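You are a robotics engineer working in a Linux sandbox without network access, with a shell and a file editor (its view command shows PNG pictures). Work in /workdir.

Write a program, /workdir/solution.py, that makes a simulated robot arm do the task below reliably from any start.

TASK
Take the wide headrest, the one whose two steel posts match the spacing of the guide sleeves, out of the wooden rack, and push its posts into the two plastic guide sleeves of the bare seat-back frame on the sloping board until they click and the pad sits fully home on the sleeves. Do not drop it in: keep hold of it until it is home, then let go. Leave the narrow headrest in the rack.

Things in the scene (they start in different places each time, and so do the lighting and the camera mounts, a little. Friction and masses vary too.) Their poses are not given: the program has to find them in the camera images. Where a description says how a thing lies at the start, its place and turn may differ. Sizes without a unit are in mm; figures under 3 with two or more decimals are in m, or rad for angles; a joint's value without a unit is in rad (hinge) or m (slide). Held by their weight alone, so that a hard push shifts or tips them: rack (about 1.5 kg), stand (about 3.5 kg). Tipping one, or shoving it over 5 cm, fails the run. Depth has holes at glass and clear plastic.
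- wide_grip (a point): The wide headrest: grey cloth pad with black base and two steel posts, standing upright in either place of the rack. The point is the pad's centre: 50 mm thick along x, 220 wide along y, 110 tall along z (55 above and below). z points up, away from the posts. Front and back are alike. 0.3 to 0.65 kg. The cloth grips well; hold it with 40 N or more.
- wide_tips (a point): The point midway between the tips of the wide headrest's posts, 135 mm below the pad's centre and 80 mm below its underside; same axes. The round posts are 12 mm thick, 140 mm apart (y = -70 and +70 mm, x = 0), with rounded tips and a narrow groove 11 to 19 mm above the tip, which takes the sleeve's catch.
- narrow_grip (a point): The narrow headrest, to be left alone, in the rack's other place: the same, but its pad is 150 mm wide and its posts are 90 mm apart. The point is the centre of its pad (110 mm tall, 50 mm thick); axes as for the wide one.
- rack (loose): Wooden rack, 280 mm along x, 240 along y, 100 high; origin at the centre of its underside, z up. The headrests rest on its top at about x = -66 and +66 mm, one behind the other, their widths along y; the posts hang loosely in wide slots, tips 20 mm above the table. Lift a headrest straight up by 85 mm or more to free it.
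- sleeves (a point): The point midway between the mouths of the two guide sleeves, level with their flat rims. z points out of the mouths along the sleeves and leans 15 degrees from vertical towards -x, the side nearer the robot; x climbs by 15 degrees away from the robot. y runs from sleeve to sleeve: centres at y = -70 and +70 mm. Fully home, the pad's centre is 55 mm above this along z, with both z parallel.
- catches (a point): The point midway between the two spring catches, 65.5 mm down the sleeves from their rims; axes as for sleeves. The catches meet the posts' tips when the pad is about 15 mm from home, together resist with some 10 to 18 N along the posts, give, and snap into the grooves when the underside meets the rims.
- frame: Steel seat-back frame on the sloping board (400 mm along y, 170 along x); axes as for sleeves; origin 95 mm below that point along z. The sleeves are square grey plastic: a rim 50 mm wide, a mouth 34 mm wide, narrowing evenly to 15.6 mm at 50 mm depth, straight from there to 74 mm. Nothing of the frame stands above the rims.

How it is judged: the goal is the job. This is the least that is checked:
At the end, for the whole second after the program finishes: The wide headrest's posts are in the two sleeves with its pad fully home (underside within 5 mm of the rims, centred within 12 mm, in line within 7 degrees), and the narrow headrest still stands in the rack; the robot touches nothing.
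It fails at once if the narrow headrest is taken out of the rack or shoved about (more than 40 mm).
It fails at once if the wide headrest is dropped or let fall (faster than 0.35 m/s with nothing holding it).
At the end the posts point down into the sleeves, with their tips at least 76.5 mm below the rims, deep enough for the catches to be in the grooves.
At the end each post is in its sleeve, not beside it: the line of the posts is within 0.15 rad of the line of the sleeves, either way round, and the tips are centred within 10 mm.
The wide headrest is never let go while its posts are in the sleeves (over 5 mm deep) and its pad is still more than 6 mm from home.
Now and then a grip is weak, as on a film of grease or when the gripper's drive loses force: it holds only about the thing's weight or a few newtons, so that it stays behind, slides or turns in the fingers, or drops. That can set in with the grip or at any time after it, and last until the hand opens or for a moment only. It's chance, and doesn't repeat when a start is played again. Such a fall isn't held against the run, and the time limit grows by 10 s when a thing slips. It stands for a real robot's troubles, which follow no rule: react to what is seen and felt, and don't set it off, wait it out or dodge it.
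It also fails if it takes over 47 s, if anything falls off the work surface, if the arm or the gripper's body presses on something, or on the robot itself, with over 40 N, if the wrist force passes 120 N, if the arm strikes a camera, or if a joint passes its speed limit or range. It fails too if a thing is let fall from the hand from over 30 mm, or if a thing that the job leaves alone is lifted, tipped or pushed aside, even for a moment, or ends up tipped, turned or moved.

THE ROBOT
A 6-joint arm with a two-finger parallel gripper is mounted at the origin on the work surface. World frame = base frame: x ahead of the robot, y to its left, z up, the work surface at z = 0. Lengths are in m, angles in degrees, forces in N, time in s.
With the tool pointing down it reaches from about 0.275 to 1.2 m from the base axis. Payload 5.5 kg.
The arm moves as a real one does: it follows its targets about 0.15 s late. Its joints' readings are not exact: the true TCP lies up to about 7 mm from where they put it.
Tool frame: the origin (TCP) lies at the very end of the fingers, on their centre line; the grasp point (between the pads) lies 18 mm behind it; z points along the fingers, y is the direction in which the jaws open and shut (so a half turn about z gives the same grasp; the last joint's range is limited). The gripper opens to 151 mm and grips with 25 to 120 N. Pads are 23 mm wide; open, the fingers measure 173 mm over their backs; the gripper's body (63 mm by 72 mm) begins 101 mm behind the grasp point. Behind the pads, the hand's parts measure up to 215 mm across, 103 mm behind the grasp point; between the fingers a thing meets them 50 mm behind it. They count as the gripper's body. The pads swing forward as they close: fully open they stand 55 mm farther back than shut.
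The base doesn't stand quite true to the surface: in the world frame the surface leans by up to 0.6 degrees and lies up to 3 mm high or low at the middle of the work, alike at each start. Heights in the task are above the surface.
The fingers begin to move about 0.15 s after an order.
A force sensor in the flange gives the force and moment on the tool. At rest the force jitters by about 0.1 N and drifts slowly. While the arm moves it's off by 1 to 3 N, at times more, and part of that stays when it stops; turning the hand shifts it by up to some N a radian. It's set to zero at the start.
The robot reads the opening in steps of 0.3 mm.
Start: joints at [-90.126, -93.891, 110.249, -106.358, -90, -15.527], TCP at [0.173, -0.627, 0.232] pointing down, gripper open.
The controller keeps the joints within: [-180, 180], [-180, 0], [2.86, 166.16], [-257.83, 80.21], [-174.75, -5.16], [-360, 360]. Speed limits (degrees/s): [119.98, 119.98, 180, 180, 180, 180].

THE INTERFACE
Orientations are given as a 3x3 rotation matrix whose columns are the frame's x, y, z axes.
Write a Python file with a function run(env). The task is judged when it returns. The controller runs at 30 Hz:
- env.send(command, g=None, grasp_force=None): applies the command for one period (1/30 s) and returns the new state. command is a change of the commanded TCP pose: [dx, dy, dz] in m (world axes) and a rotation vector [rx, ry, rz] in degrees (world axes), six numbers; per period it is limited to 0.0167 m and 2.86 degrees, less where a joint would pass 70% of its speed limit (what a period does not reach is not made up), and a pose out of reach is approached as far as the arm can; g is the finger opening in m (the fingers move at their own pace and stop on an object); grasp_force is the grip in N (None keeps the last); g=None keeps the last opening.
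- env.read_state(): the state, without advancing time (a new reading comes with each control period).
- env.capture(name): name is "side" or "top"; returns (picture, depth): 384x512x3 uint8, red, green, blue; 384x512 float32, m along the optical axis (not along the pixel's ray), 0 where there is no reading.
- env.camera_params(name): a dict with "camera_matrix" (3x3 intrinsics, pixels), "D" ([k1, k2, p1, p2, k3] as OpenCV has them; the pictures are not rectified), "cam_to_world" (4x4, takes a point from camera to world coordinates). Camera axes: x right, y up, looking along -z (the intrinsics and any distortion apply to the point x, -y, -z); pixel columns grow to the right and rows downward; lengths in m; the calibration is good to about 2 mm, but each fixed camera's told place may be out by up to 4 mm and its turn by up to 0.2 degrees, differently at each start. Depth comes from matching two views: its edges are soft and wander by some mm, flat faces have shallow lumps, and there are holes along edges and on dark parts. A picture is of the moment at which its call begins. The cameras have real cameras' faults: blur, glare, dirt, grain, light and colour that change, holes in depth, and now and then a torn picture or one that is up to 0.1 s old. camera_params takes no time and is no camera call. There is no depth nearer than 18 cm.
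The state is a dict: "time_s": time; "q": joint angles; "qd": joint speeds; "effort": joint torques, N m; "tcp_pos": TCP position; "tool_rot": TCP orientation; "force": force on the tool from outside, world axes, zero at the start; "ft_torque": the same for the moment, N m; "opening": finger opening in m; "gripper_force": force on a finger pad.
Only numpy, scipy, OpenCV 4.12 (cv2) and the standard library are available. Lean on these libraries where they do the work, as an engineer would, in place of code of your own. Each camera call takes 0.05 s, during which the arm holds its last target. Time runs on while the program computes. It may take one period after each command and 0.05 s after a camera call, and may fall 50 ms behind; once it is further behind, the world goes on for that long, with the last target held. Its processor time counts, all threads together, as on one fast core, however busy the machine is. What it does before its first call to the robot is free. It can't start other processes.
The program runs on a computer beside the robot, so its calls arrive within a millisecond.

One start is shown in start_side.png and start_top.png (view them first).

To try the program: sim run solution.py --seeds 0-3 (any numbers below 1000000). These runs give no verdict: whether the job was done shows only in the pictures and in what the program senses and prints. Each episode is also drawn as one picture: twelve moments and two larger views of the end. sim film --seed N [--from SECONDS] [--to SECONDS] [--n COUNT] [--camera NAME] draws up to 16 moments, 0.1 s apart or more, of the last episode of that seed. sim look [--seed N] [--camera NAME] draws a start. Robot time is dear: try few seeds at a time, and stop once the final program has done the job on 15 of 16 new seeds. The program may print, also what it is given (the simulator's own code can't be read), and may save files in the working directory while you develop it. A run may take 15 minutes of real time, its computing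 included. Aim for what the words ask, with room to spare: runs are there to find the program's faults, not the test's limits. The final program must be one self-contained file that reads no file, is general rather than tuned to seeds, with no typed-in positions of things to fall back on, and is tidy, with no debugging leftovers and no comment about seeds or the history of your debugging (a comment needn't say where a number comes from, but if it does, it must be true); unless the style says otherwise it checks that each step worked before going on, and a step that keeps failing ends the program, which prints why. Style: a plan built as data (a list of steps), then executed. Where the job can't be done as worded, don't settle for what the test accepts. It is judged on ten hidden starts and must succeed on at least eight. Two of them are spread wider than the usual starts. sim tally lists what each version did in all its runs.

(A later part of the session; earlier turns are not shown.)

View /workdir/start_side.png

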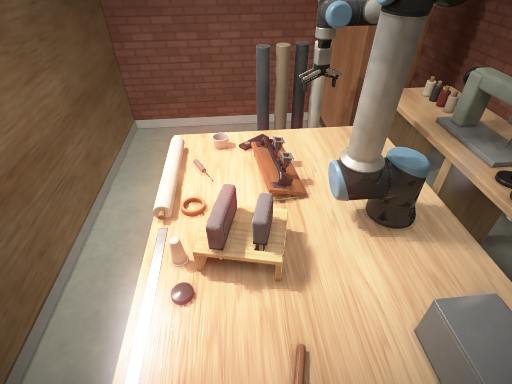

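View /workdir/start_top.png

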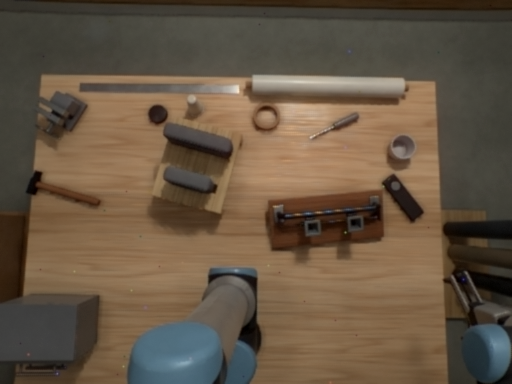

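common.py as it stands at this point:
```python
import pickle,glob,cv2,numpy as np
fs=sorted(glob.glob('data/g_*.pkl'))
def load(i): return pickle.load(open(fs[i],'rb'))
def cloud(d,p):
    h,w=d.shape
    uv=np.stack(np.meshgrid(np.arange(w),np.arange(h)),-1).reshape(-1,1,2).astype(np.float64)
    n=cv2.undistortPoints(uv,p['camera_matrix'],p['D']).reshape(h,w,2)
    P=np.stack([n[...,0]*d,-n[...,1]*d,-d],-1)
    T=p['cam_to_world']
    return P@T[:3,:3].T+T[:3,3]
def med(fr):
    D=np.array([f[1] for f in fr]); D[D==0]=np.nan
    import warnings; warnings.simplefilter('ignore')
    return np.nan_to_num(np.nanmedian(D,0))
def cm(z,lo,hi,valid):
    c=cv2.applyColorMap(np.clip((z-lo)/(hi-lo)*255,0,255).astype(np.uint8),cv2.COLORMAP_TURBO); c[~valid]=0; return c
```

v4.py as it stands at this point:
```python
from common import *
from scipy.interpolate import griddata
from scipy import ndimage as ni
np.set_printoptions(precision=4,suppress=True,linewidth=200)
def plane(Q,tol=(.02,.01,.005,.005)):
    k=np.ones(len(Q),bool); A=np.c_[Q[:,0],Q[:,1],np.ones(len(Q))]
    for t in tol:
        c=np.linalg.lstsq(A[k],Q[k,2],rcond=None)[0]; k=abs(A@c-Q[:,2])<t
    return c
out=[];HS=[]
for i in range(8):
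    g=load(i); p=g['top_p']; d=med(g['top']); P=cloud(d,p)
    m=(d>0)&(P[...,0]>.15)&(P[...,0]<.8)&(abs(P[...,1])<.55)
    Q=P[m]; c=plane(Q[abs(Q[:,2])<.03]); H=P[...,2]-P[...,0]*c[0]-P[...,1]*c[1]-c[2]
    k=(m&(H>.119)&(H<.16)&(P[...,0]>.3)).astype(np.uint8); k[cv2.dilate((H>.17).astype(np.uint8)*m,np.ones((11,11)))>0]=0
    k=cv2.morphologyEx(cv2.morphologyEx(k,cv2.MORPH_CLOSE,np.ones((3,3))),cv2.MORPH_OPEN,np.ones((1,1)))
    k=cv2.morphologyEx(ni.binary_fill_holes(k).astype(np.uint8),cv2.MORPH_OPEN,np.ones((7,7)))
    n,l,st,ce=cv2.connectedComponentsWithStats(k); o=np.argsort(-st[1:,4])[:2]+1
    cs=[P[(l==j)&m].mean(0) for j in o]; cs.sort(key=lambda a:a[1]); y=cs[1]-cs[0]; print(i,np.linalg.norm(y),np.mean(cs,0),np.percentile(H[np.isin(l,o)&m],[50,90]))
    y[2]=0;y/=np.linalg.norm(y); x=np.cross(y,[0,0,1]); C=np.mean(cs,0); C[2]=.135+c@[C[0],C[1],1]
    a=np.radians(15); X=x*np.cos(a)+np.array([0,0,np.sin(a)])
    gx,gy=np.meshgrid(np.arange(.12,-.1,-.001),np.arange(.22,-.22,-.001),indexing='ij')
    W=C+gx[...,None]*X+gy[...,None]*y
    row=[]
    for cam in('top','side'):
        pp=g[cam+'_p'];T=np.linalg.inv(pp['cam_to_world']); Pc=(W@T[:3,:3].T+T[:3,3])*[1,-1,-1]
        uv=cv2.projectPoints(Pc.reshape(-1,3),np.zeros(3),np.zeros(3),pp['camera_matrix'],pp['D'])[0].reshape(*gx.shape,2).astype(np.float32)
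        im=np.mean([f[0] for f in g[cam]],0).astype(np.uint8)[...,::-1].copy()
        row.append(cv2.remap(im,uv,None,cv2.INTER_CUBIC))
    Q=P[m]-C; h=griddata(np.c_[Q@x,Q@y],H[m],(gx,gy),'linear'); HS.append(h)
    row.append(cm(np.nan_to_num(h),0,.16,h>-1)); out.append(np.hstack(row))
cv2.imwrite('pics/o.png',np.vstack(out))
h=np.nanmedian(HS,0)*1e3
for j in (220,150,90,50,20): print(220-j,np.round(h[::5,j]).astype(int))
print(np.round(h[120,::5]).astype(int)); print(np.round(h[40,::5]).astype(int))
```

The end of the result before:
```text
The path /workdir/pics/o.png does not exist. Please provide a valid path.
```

```bash
cd /workdir; python3 - <<'E'
import re
s=open('v4.py').read()
a=s.index("    k=(m&(H>.119)"); b=s.index("    n,l,st")
s=s[:a]+"""    Hs=np.where(m,H,0).astype(np.float32); Hs[cv2.dilate((H>.17).astype(np.uint8)*m,np.ones((13,13)))>0]=0
    Hs=cv2.morphologyEx(Hs,cv2.MORPH_CLOSE,np.ones((7,7))); Hs=cv2.morphologyEx(Hs,cv2.MORPH_OPEN,np.ones((9,9))); k=((Hs>.112)&(P[...,0]>.3)).astype(np.uint8)
"""+s[b:]
open('v4.py','w').write(s)
E
python3 v4.py
```

View /workdir/pics/o.png

```text
0 0.1412371689167098 [0.4877 0.252  0.1232] [0.1222 0.1297]
1 0.1395538244732163 [ 0.5414 -0.3182  0.1176] [0.1187 0.1307]
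2 0.14297727346950403 [0.6081 0.1743 0.1155] [0.1202 0.1291]
3 0.14049490104358056 [0.593  0.2195 0.1173] [0.1199 0.1317]
4 0.14282056351463024 [ 0.4911 -0.3547  0.1113] [0.1221 0.1322]
5 0.1427920966337521 [ 0.4009 -0.1969  0.1128] [0.1207 0.1298]
6 0.1434483873696763 [0.6145 0.1286 0.111 ] [0.1214 0.1332]
7 0.14196004296712725 [ 0.414  -0.2756  0.1136] [0.1198 0.1302]
0 [  6  14  26  37  49  60  63  63  61  61  60  60  63  73  87  99 108 109  70  50  47  48  49  47  43  40  38  36  36  35  34  32  31  29  27  23  16   3   0  -1  -1  -1   0  -1]
70 [  5  16  31  44  55  63  64  64  62  60  60  60  65  75  88 100 109 110 111 114 121 128 101  88  91 100 108 118 118 106  46  33  30  29  28  26  17   8   1   0  -2  -1  -1  -1]
130 [  5  14  28  42  53  62  64  64  63  62  60  60  67  77  90 103 107 102  67  51  49  49  51  46  45  41  39  36  36  36  34  31  30  29  27  25  17   7   1   0   0   0   0   0]
170 [ 5 14 27 40 51 60 65 65 67 66 65 68 74 80 86 88 88 84 77 73 71 70 68 59 53 44 39 37 36 34 33 31 30 29 27 25 17  7  0 -1 -1 -1 -1 -1]
200 [ 5 15 20 27 36 45 48 47 46 44 43 41 42 42 41 41 39 40 37 36 32 32 30 29 25 24 23 23 21 20 19 18 18 17 16 15 10  5  1  1  0 -1  0  0]
[  1   3   8  16  25  36  40  45  49  60  53  46  42  41  42  43  41  43  45  46  50  57  64  73  88 108 126 124 109  92  91  99 103 109 121 111  71  61  52  47  43  42  41  42  43  43  43  44  43
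  44  43  50  61  98 110 120 113  97  86  92 104 116 122 119  87  74  63  56  51  47  44  45  44  44  44  44  44  50  55  60  51  44  42  40  32  22   9   2]
[ 3  8 20 36 46 54 60 63 64 66 67 66 66 65 64 64 63 63 63 62 62 62 61 62 60 61 61 61 62 63 62 63 62 62 62 62 62 62 63 62 62 62 62 62 61 62 63 62 61 62 60 61 61 61 61 61 63 62 61 61 63 64 63 63 62 61
 62 61 62 61 62 63 63 64 64 63 63 64 64 64 63 63 62 61 50 30 12  5]
```

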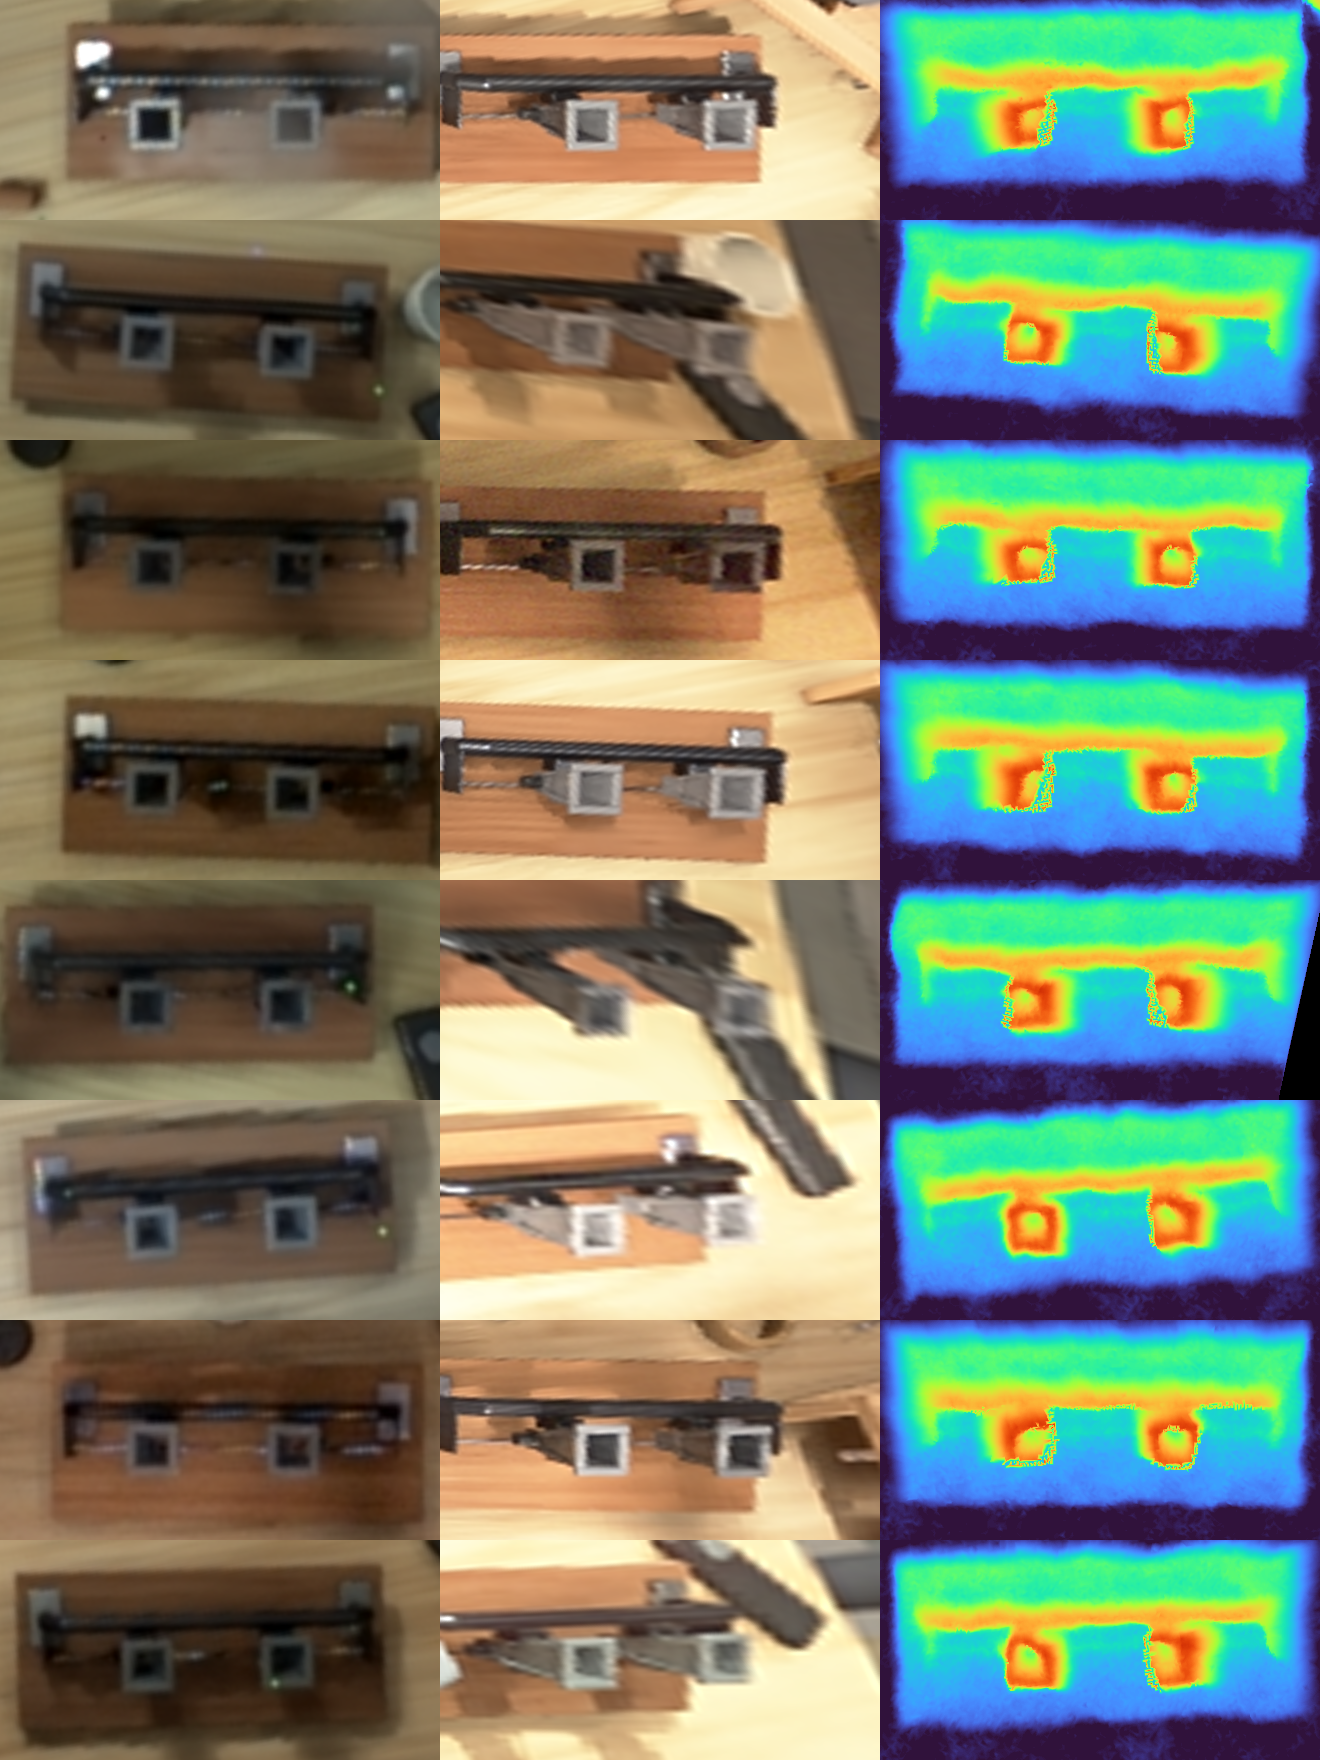

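```bash
cd /workdir; cat > perc.py <<'E'
import cv2
import numpy as np
from scipy.optimize import least_squares
from scipy.spatial.transform import Rotation

PAD = np.array([0.050, 0.220, 0.110])
NARROW_PAD = np.array([0.050, 0.150, 0.110])
PAD_ROUNDING = 0.012
RACK_HEIGHT = 0.100
SLOPE = np.radians(15)
RIM_ABOVE_BOARD = 0.095
RIM_HEIGHT = 0.142
POST_Y = 0.070
AREA = ((0.15, 0.95), (-0.70, 0.70))
CELL = 0.004


class StepFailed(Exception):
    pass


def pose(rot, pos):
    T = np.eye(4)
    T[:3, :3], T[:3, 3] = rot, pos
    return T


def shift(x=0.0, y=0.0, z=0.0):
    return pose(np.eye(3), [x, y, z])


def turn(rotvec):
    return pose(Rotation.from_rotvec(rotvec).as_matrix(), np.zeros(3))


def apply(T, points):
    return points @ T[:3, :3].T + T[:3, 3]


inv = np.linalg.inv


def in_area(p):
    (x0, x1), (y0, y1) = AREA
    return (p[:, 0] > x0) & (p[:, 0] < x1) & (p[:, 1] > y0) & (p[:, 1] < y1)


def surface_frame(points):
    p = points[in_area(points) & (abs(points[:, 2]) < 0.03)][::5]
    A = np.c_[p[:, :2], np.ones(len(p))]
    keep = np.ones(len(p), bool)
    for tolerance in (0.02, 0.01, 0.005, 0.005):
        c = np.linalg.lstsq(A[keep], p[keep, 2], rcond=None)[0]
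        keep = abs(A @ c - p[:, 2]) < tolerance
    return shift(z=c[2]) @ turn([c[1], -c[0], 0])


class Camera:
    def __init__(self, env, name):
        self.env, self.name = env, name
        params = env.camera_params(name)
        self.K, self.D = np.array(params["camera_matrix"]), np.array(params["D"])
        self.pose = np.array(params["cam_to_world"]) @ np.diag([1, -1, -1, 1])
        pixels = np.mgrid[:384, :512][::-1].reshape(2, -1).T.astype(np.float32)
        rays = cv2.undistortPoints(pixels[:, None], self.K, self.D)[:, 0]
        self.rays = np.c_[rays, np.ones(len(rays))]

    def look(self, frames):
        pictures, depths = zip(*(self.env.capture(self.name) for _ in range(frames)))
        self.picture = np.median(pictures, axis=0).astype(np.float32)
        self.depth = np.median(depths, axis=0).ravel()

    def points(self):
        ok = self.depth > 0
        return apply(self.pose, self.rays[ok] * self.depth[ok, None])

    def project(self, points):
        p = apply(inv(self.pose), points.reshape(-1, 3))
        uv = cv2.projectPoints(p, np.zeros(3), np.zeros(3), self.K, self.D)[0]
        return uv.reshape(*points.shape[:-1], 2).astype(np.float32)


def height_map(points):
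    (x0, x1), (y0, y1) = AREA
    p = points[in_area(points) & (points[:, 2] > -0.02) & (points[:, 2] < 0.3)]
    grid = np.full((round((x1 - x0) / CELL) + 1, round((y1 - y0) / CELL) + 1), -1, np.float32)
    np.maximum.at(grid, tuple(np.round((p[:, :2] - [x0, y0]) / CELL).astype(int).T), p[:, 2])
    return np.maximum(np.where(grid < -0.5, cv2.dilate(grid, np.ones((3, 3))), grid), 0)


def cell_xy(cells):
    return np.asarray(cells) * CELL + [AREA[0][0], AREA[1][0]]


def box_distance(local, size):
    q = abs(local) - size / 2 + PAD_ROUNDING
    return np.linalg.norm(np.maximum(q, 0), axis=1) + np.minimum(q.max(axis=1), 0) - PAD_ROUNDING


def find_stand(heights):
    u, v = np.mgrid[-56:57, -56:57] * CELL
    best = (np.inf,)
    capped = np.minimum(heights, 0.2)
    for yaw in np.radians(np.arange(-88, 89, 4)):
        x, y = u * np.cos(yaw) + v * np.sin(yaw), v * np.cos(yaw) - u * np.sin(yaw)
        board = (abs(x - 0.024) < 0.082) & (abs(y) < 0.2)
        model = board * (0.044 + x * np.tan(SLOPE))
        model[(abs(x - 0.038) < 0.012) & (abs(y) < 0.175)] = 0.105
        model[(abs(x) < 0.025) & (abs(abs(y) - POST_Y) < 0.025)] = 0.12
        mask = (abs(x - 0.024) < 0.10) & (abs(y) < 0.21)
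        cost = cv2.matchTemplate(capped, model.astype(np.float32), cv2.TM_SQDIFF, mask=mask.astype(np.float32))
        low, _, (col, row), _ = cv2.minMaxLoc(cost)
        best = min(best, (np.sqrt(low / mask.sum()), yaw, row + 56, col + 56))
    misfit, yaw, *cell = best
    return shift(*cell_xy(cell), RIM_HEIGHT) @ turn([0, 0, yaw]) @ turn([0, -SLOPE, 0]), misfit


def refine_sleeves(camera, guess):
    step, reach = 0.001, 14
    x, y = np.mgrid[-30:31, -100:101] * step
    ring = np.maximum(abs(x), abs(abs(y) - POST_Y))
    model = cv2.GaussianBlur(((ring > 0.0169) & (ring < 0.0251)).astype(np.float32), (0, 0), 2.5)[:, :61]
    gx, gy = np.mgrid[-30 - reach:31 + reach, -100 - reach:101 + reach] * step
    plane = np.stack([gx, gy, 0 * gx], axis=-1)
    uv = camera.project(apply(guess, plane))
    view = cv2.remap(np.ascontiguousarray(camera.picture[..., 2]), uv, None, cv2.INTER_CUBIC)
    view = view - cv2.GaussianBlur(view, (0, 0), 6)
    model = model - cv2.GaussianBlur(model, (0, 0), 6)
    score = cv2.matchTemplate(view, model, cv2.TM_CCOEFF_NORMED)
    centres, scores = [], []
    for side, part in ((-1, score[:, :2 * reach + 1]), (1, score[:, -2 * reach - 1:])):
        fine = cv2.resize(part, None, fx=5, fy=5, interpolation=cv2.INTER_CUBIC)
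        _, high, _, (col, row) = cv2.minMaxLoc(fine)
        centres.append((np.array([row - 2, col - 2]) / 5 - reach) * step + [0, side * POST_Y])
        scores.append(high)
    line = centres[1] - centres[0]
    middle = np.mean(centres, axis=0)
    yaw = np.arctan2(-line[0] * np.cos(SLOPE), line[1])
    T = pose(turn([0, 0, yaw])[:3, :3] @ guess[:3, :3], apply(guess, np.r_[middle, 0]))
    T[2, 3] = guess[2, 3]
    return T, scores, np.linalg.norm(line)
E
cat > t1.py <<'E'
from common import *
from perc import *
import time
np.set_printoptions(precision=4,suppress=True,linewidth=200)
class Env:
    def __init__(s,g): s.g=g; s.k=0
    def camera_params(s,n): return s.g[n+'_p']
    def capture(s,n): s.k+=1; return s.g[n][s.k%4]
def yaw(T): return np.degrees(np.arctan2(-T[0,1],T[1,1]))
if __name__=='__main__':
  for i in range(8):
    e=Env(load(i)); cams=[Camera(e,n) for n in('top','side')]
    t=time.process_time()
    for c in cams:
        c.look(3); c.pose=inv(surface_frame(c.points()))@c.pose
    t1=time.process_time()
    hm=height_map(cams[0].points()); S,mis=find_stand(hm); t2=time.process_time()
    print(i,'coarse',S[:3,3],round(yaw(S),1),round(mis,4),'t',round(t1-t,2),round(t2-t1,2))
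    for c in cams:
        T=S
        for k in range(2): T,sc,L=refine_sleeves(c,T)
        l=apply(inv(T),c.points()); b=l[(abs(l[:,2]+.095)<.01)&(abs(l[:,1])<.17)&(abs(l[:,0])<.07)]
        A=np.c_[b[:,:2],np.ones(len(b))]; co=np.linalg.lstsq(A,b[:,2],rcond=None)[0]
        print('   ',c.name,T[:3,3],round(yaw(T),2),np.array(sc),round(L,4),'board',np.median(b[:,2]).round(4),np.degrees(co[:2]))
E
python3 t1.py
```

```text
0 coarse [0.49  0.256 0.142] -12.0 0.0198 t 0.16 0.52
    top [0.4835 0.2476 0.142 ] -13.92 [0.8047 0.8862] 0.139 board -0.0979 [0.0948 0.0206]
    side [0.4836 0.2544 0.142 ] -13.9 [0.7517 0.8998] 0.1382 board -0.0981 [0.5281 0.2951]
1 coarse [ 0.542 -0.32   0.142] 4.0 0.0177 t 0.22 0.5
    top [ 0.5348 -0.313   0.142 ] 2.33 [0.8247 0.8555] 0.1382 board -0.0982 [ 0.7587 -0.039 ]
    side [ 0.5396 -0.2963  0.142 ] 2.24 [0.5884 0.8129] 0.14 board -0.0979 [-0.4768  0.5219]
2 coarse [0.61  0.176 0.142] -12.0 0.0177 t 0.21 0.5
    top [0.5999 0.17   0.142 ] -12.08 [0.7702 0.7374] 0.1388 board -0.0983 [ 0.8191 -0.2709]
    side [0.601  0.1742 0.142 ] -12.08 [0.5177 0.8937] 0.139 board -0.099 [1.3688 0.3242]
3 coarse [0.59  0.22  0.142] -12.0 0.0188 t 0.21 0.49
    top [0.5823 0.2184 0.142 ] -11.84 [0.8656 0.8417] 0.1398 board -0.0982 [ 0.0673 -0.1222]
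    side [0.5839 0.2258 0.142 ] -11.68 [0.9045 0.893 ] 0.1392 board -0.0984 [0.7513 0.2994]
4 coarse [ 0.494 -0.356  0.142] 12.0 0.0184 t 0.19 0.49
    top [ 0.4851 -0.3481  0.142 ] 13.03 [0.7884 0.796 ] 0.1398 board -0.0979 [-0.206   0.0614]
    side [ 0.4854 -0.3446  0.142 ] 13.94 [0.5164 0.2929] 0.1326 board -0.0972 [ 0.344  -0.3639]
5 coarse [ 0.402 -0.2    0.142] -8.0 0.018 t 0.22 0.49
    top [ 0.395  -0.1948  0.142 ] -6.17 [0.8617 0.8573] 0.139 board -0.0979 [-0.2664 -0.0153]
    side [ 0.399  -0.1899  0.142 ] -5.97 [0.6256 0.8132] 0.1386 board -0.0975 [-0.4173 -0.0842]
6 coarse [0.618 0.128 0.142] -4.0 0.0185 t 0.19 0.49
    top [0.6048 0.126  0.142 ] -3.76 [0.8311 0.802 ] 0.1402 board -0.0988 [0.8771 0.1508]
    side [0.6046 0.1383 0.142 ] -3.68 [0.7782 0.8884] 0.1378 board -0.0984 [0.831  0.3271]
7 coarse [ 0.418 -0.276  0.142] -8.0 0.0182 t 0.21 0.49
    top [ 0.4133 -0.2702  0.142 ] -7.92 [0.809  0.8492] 0.1386 board -0.0978 [0.4344 0.0977]
    side [ 0.4171 -0.2702  0.142 ] -6.81 [0.3744 0.809 ] 0.1412 board -0.0986 [-1.4325  0.175 ]
```

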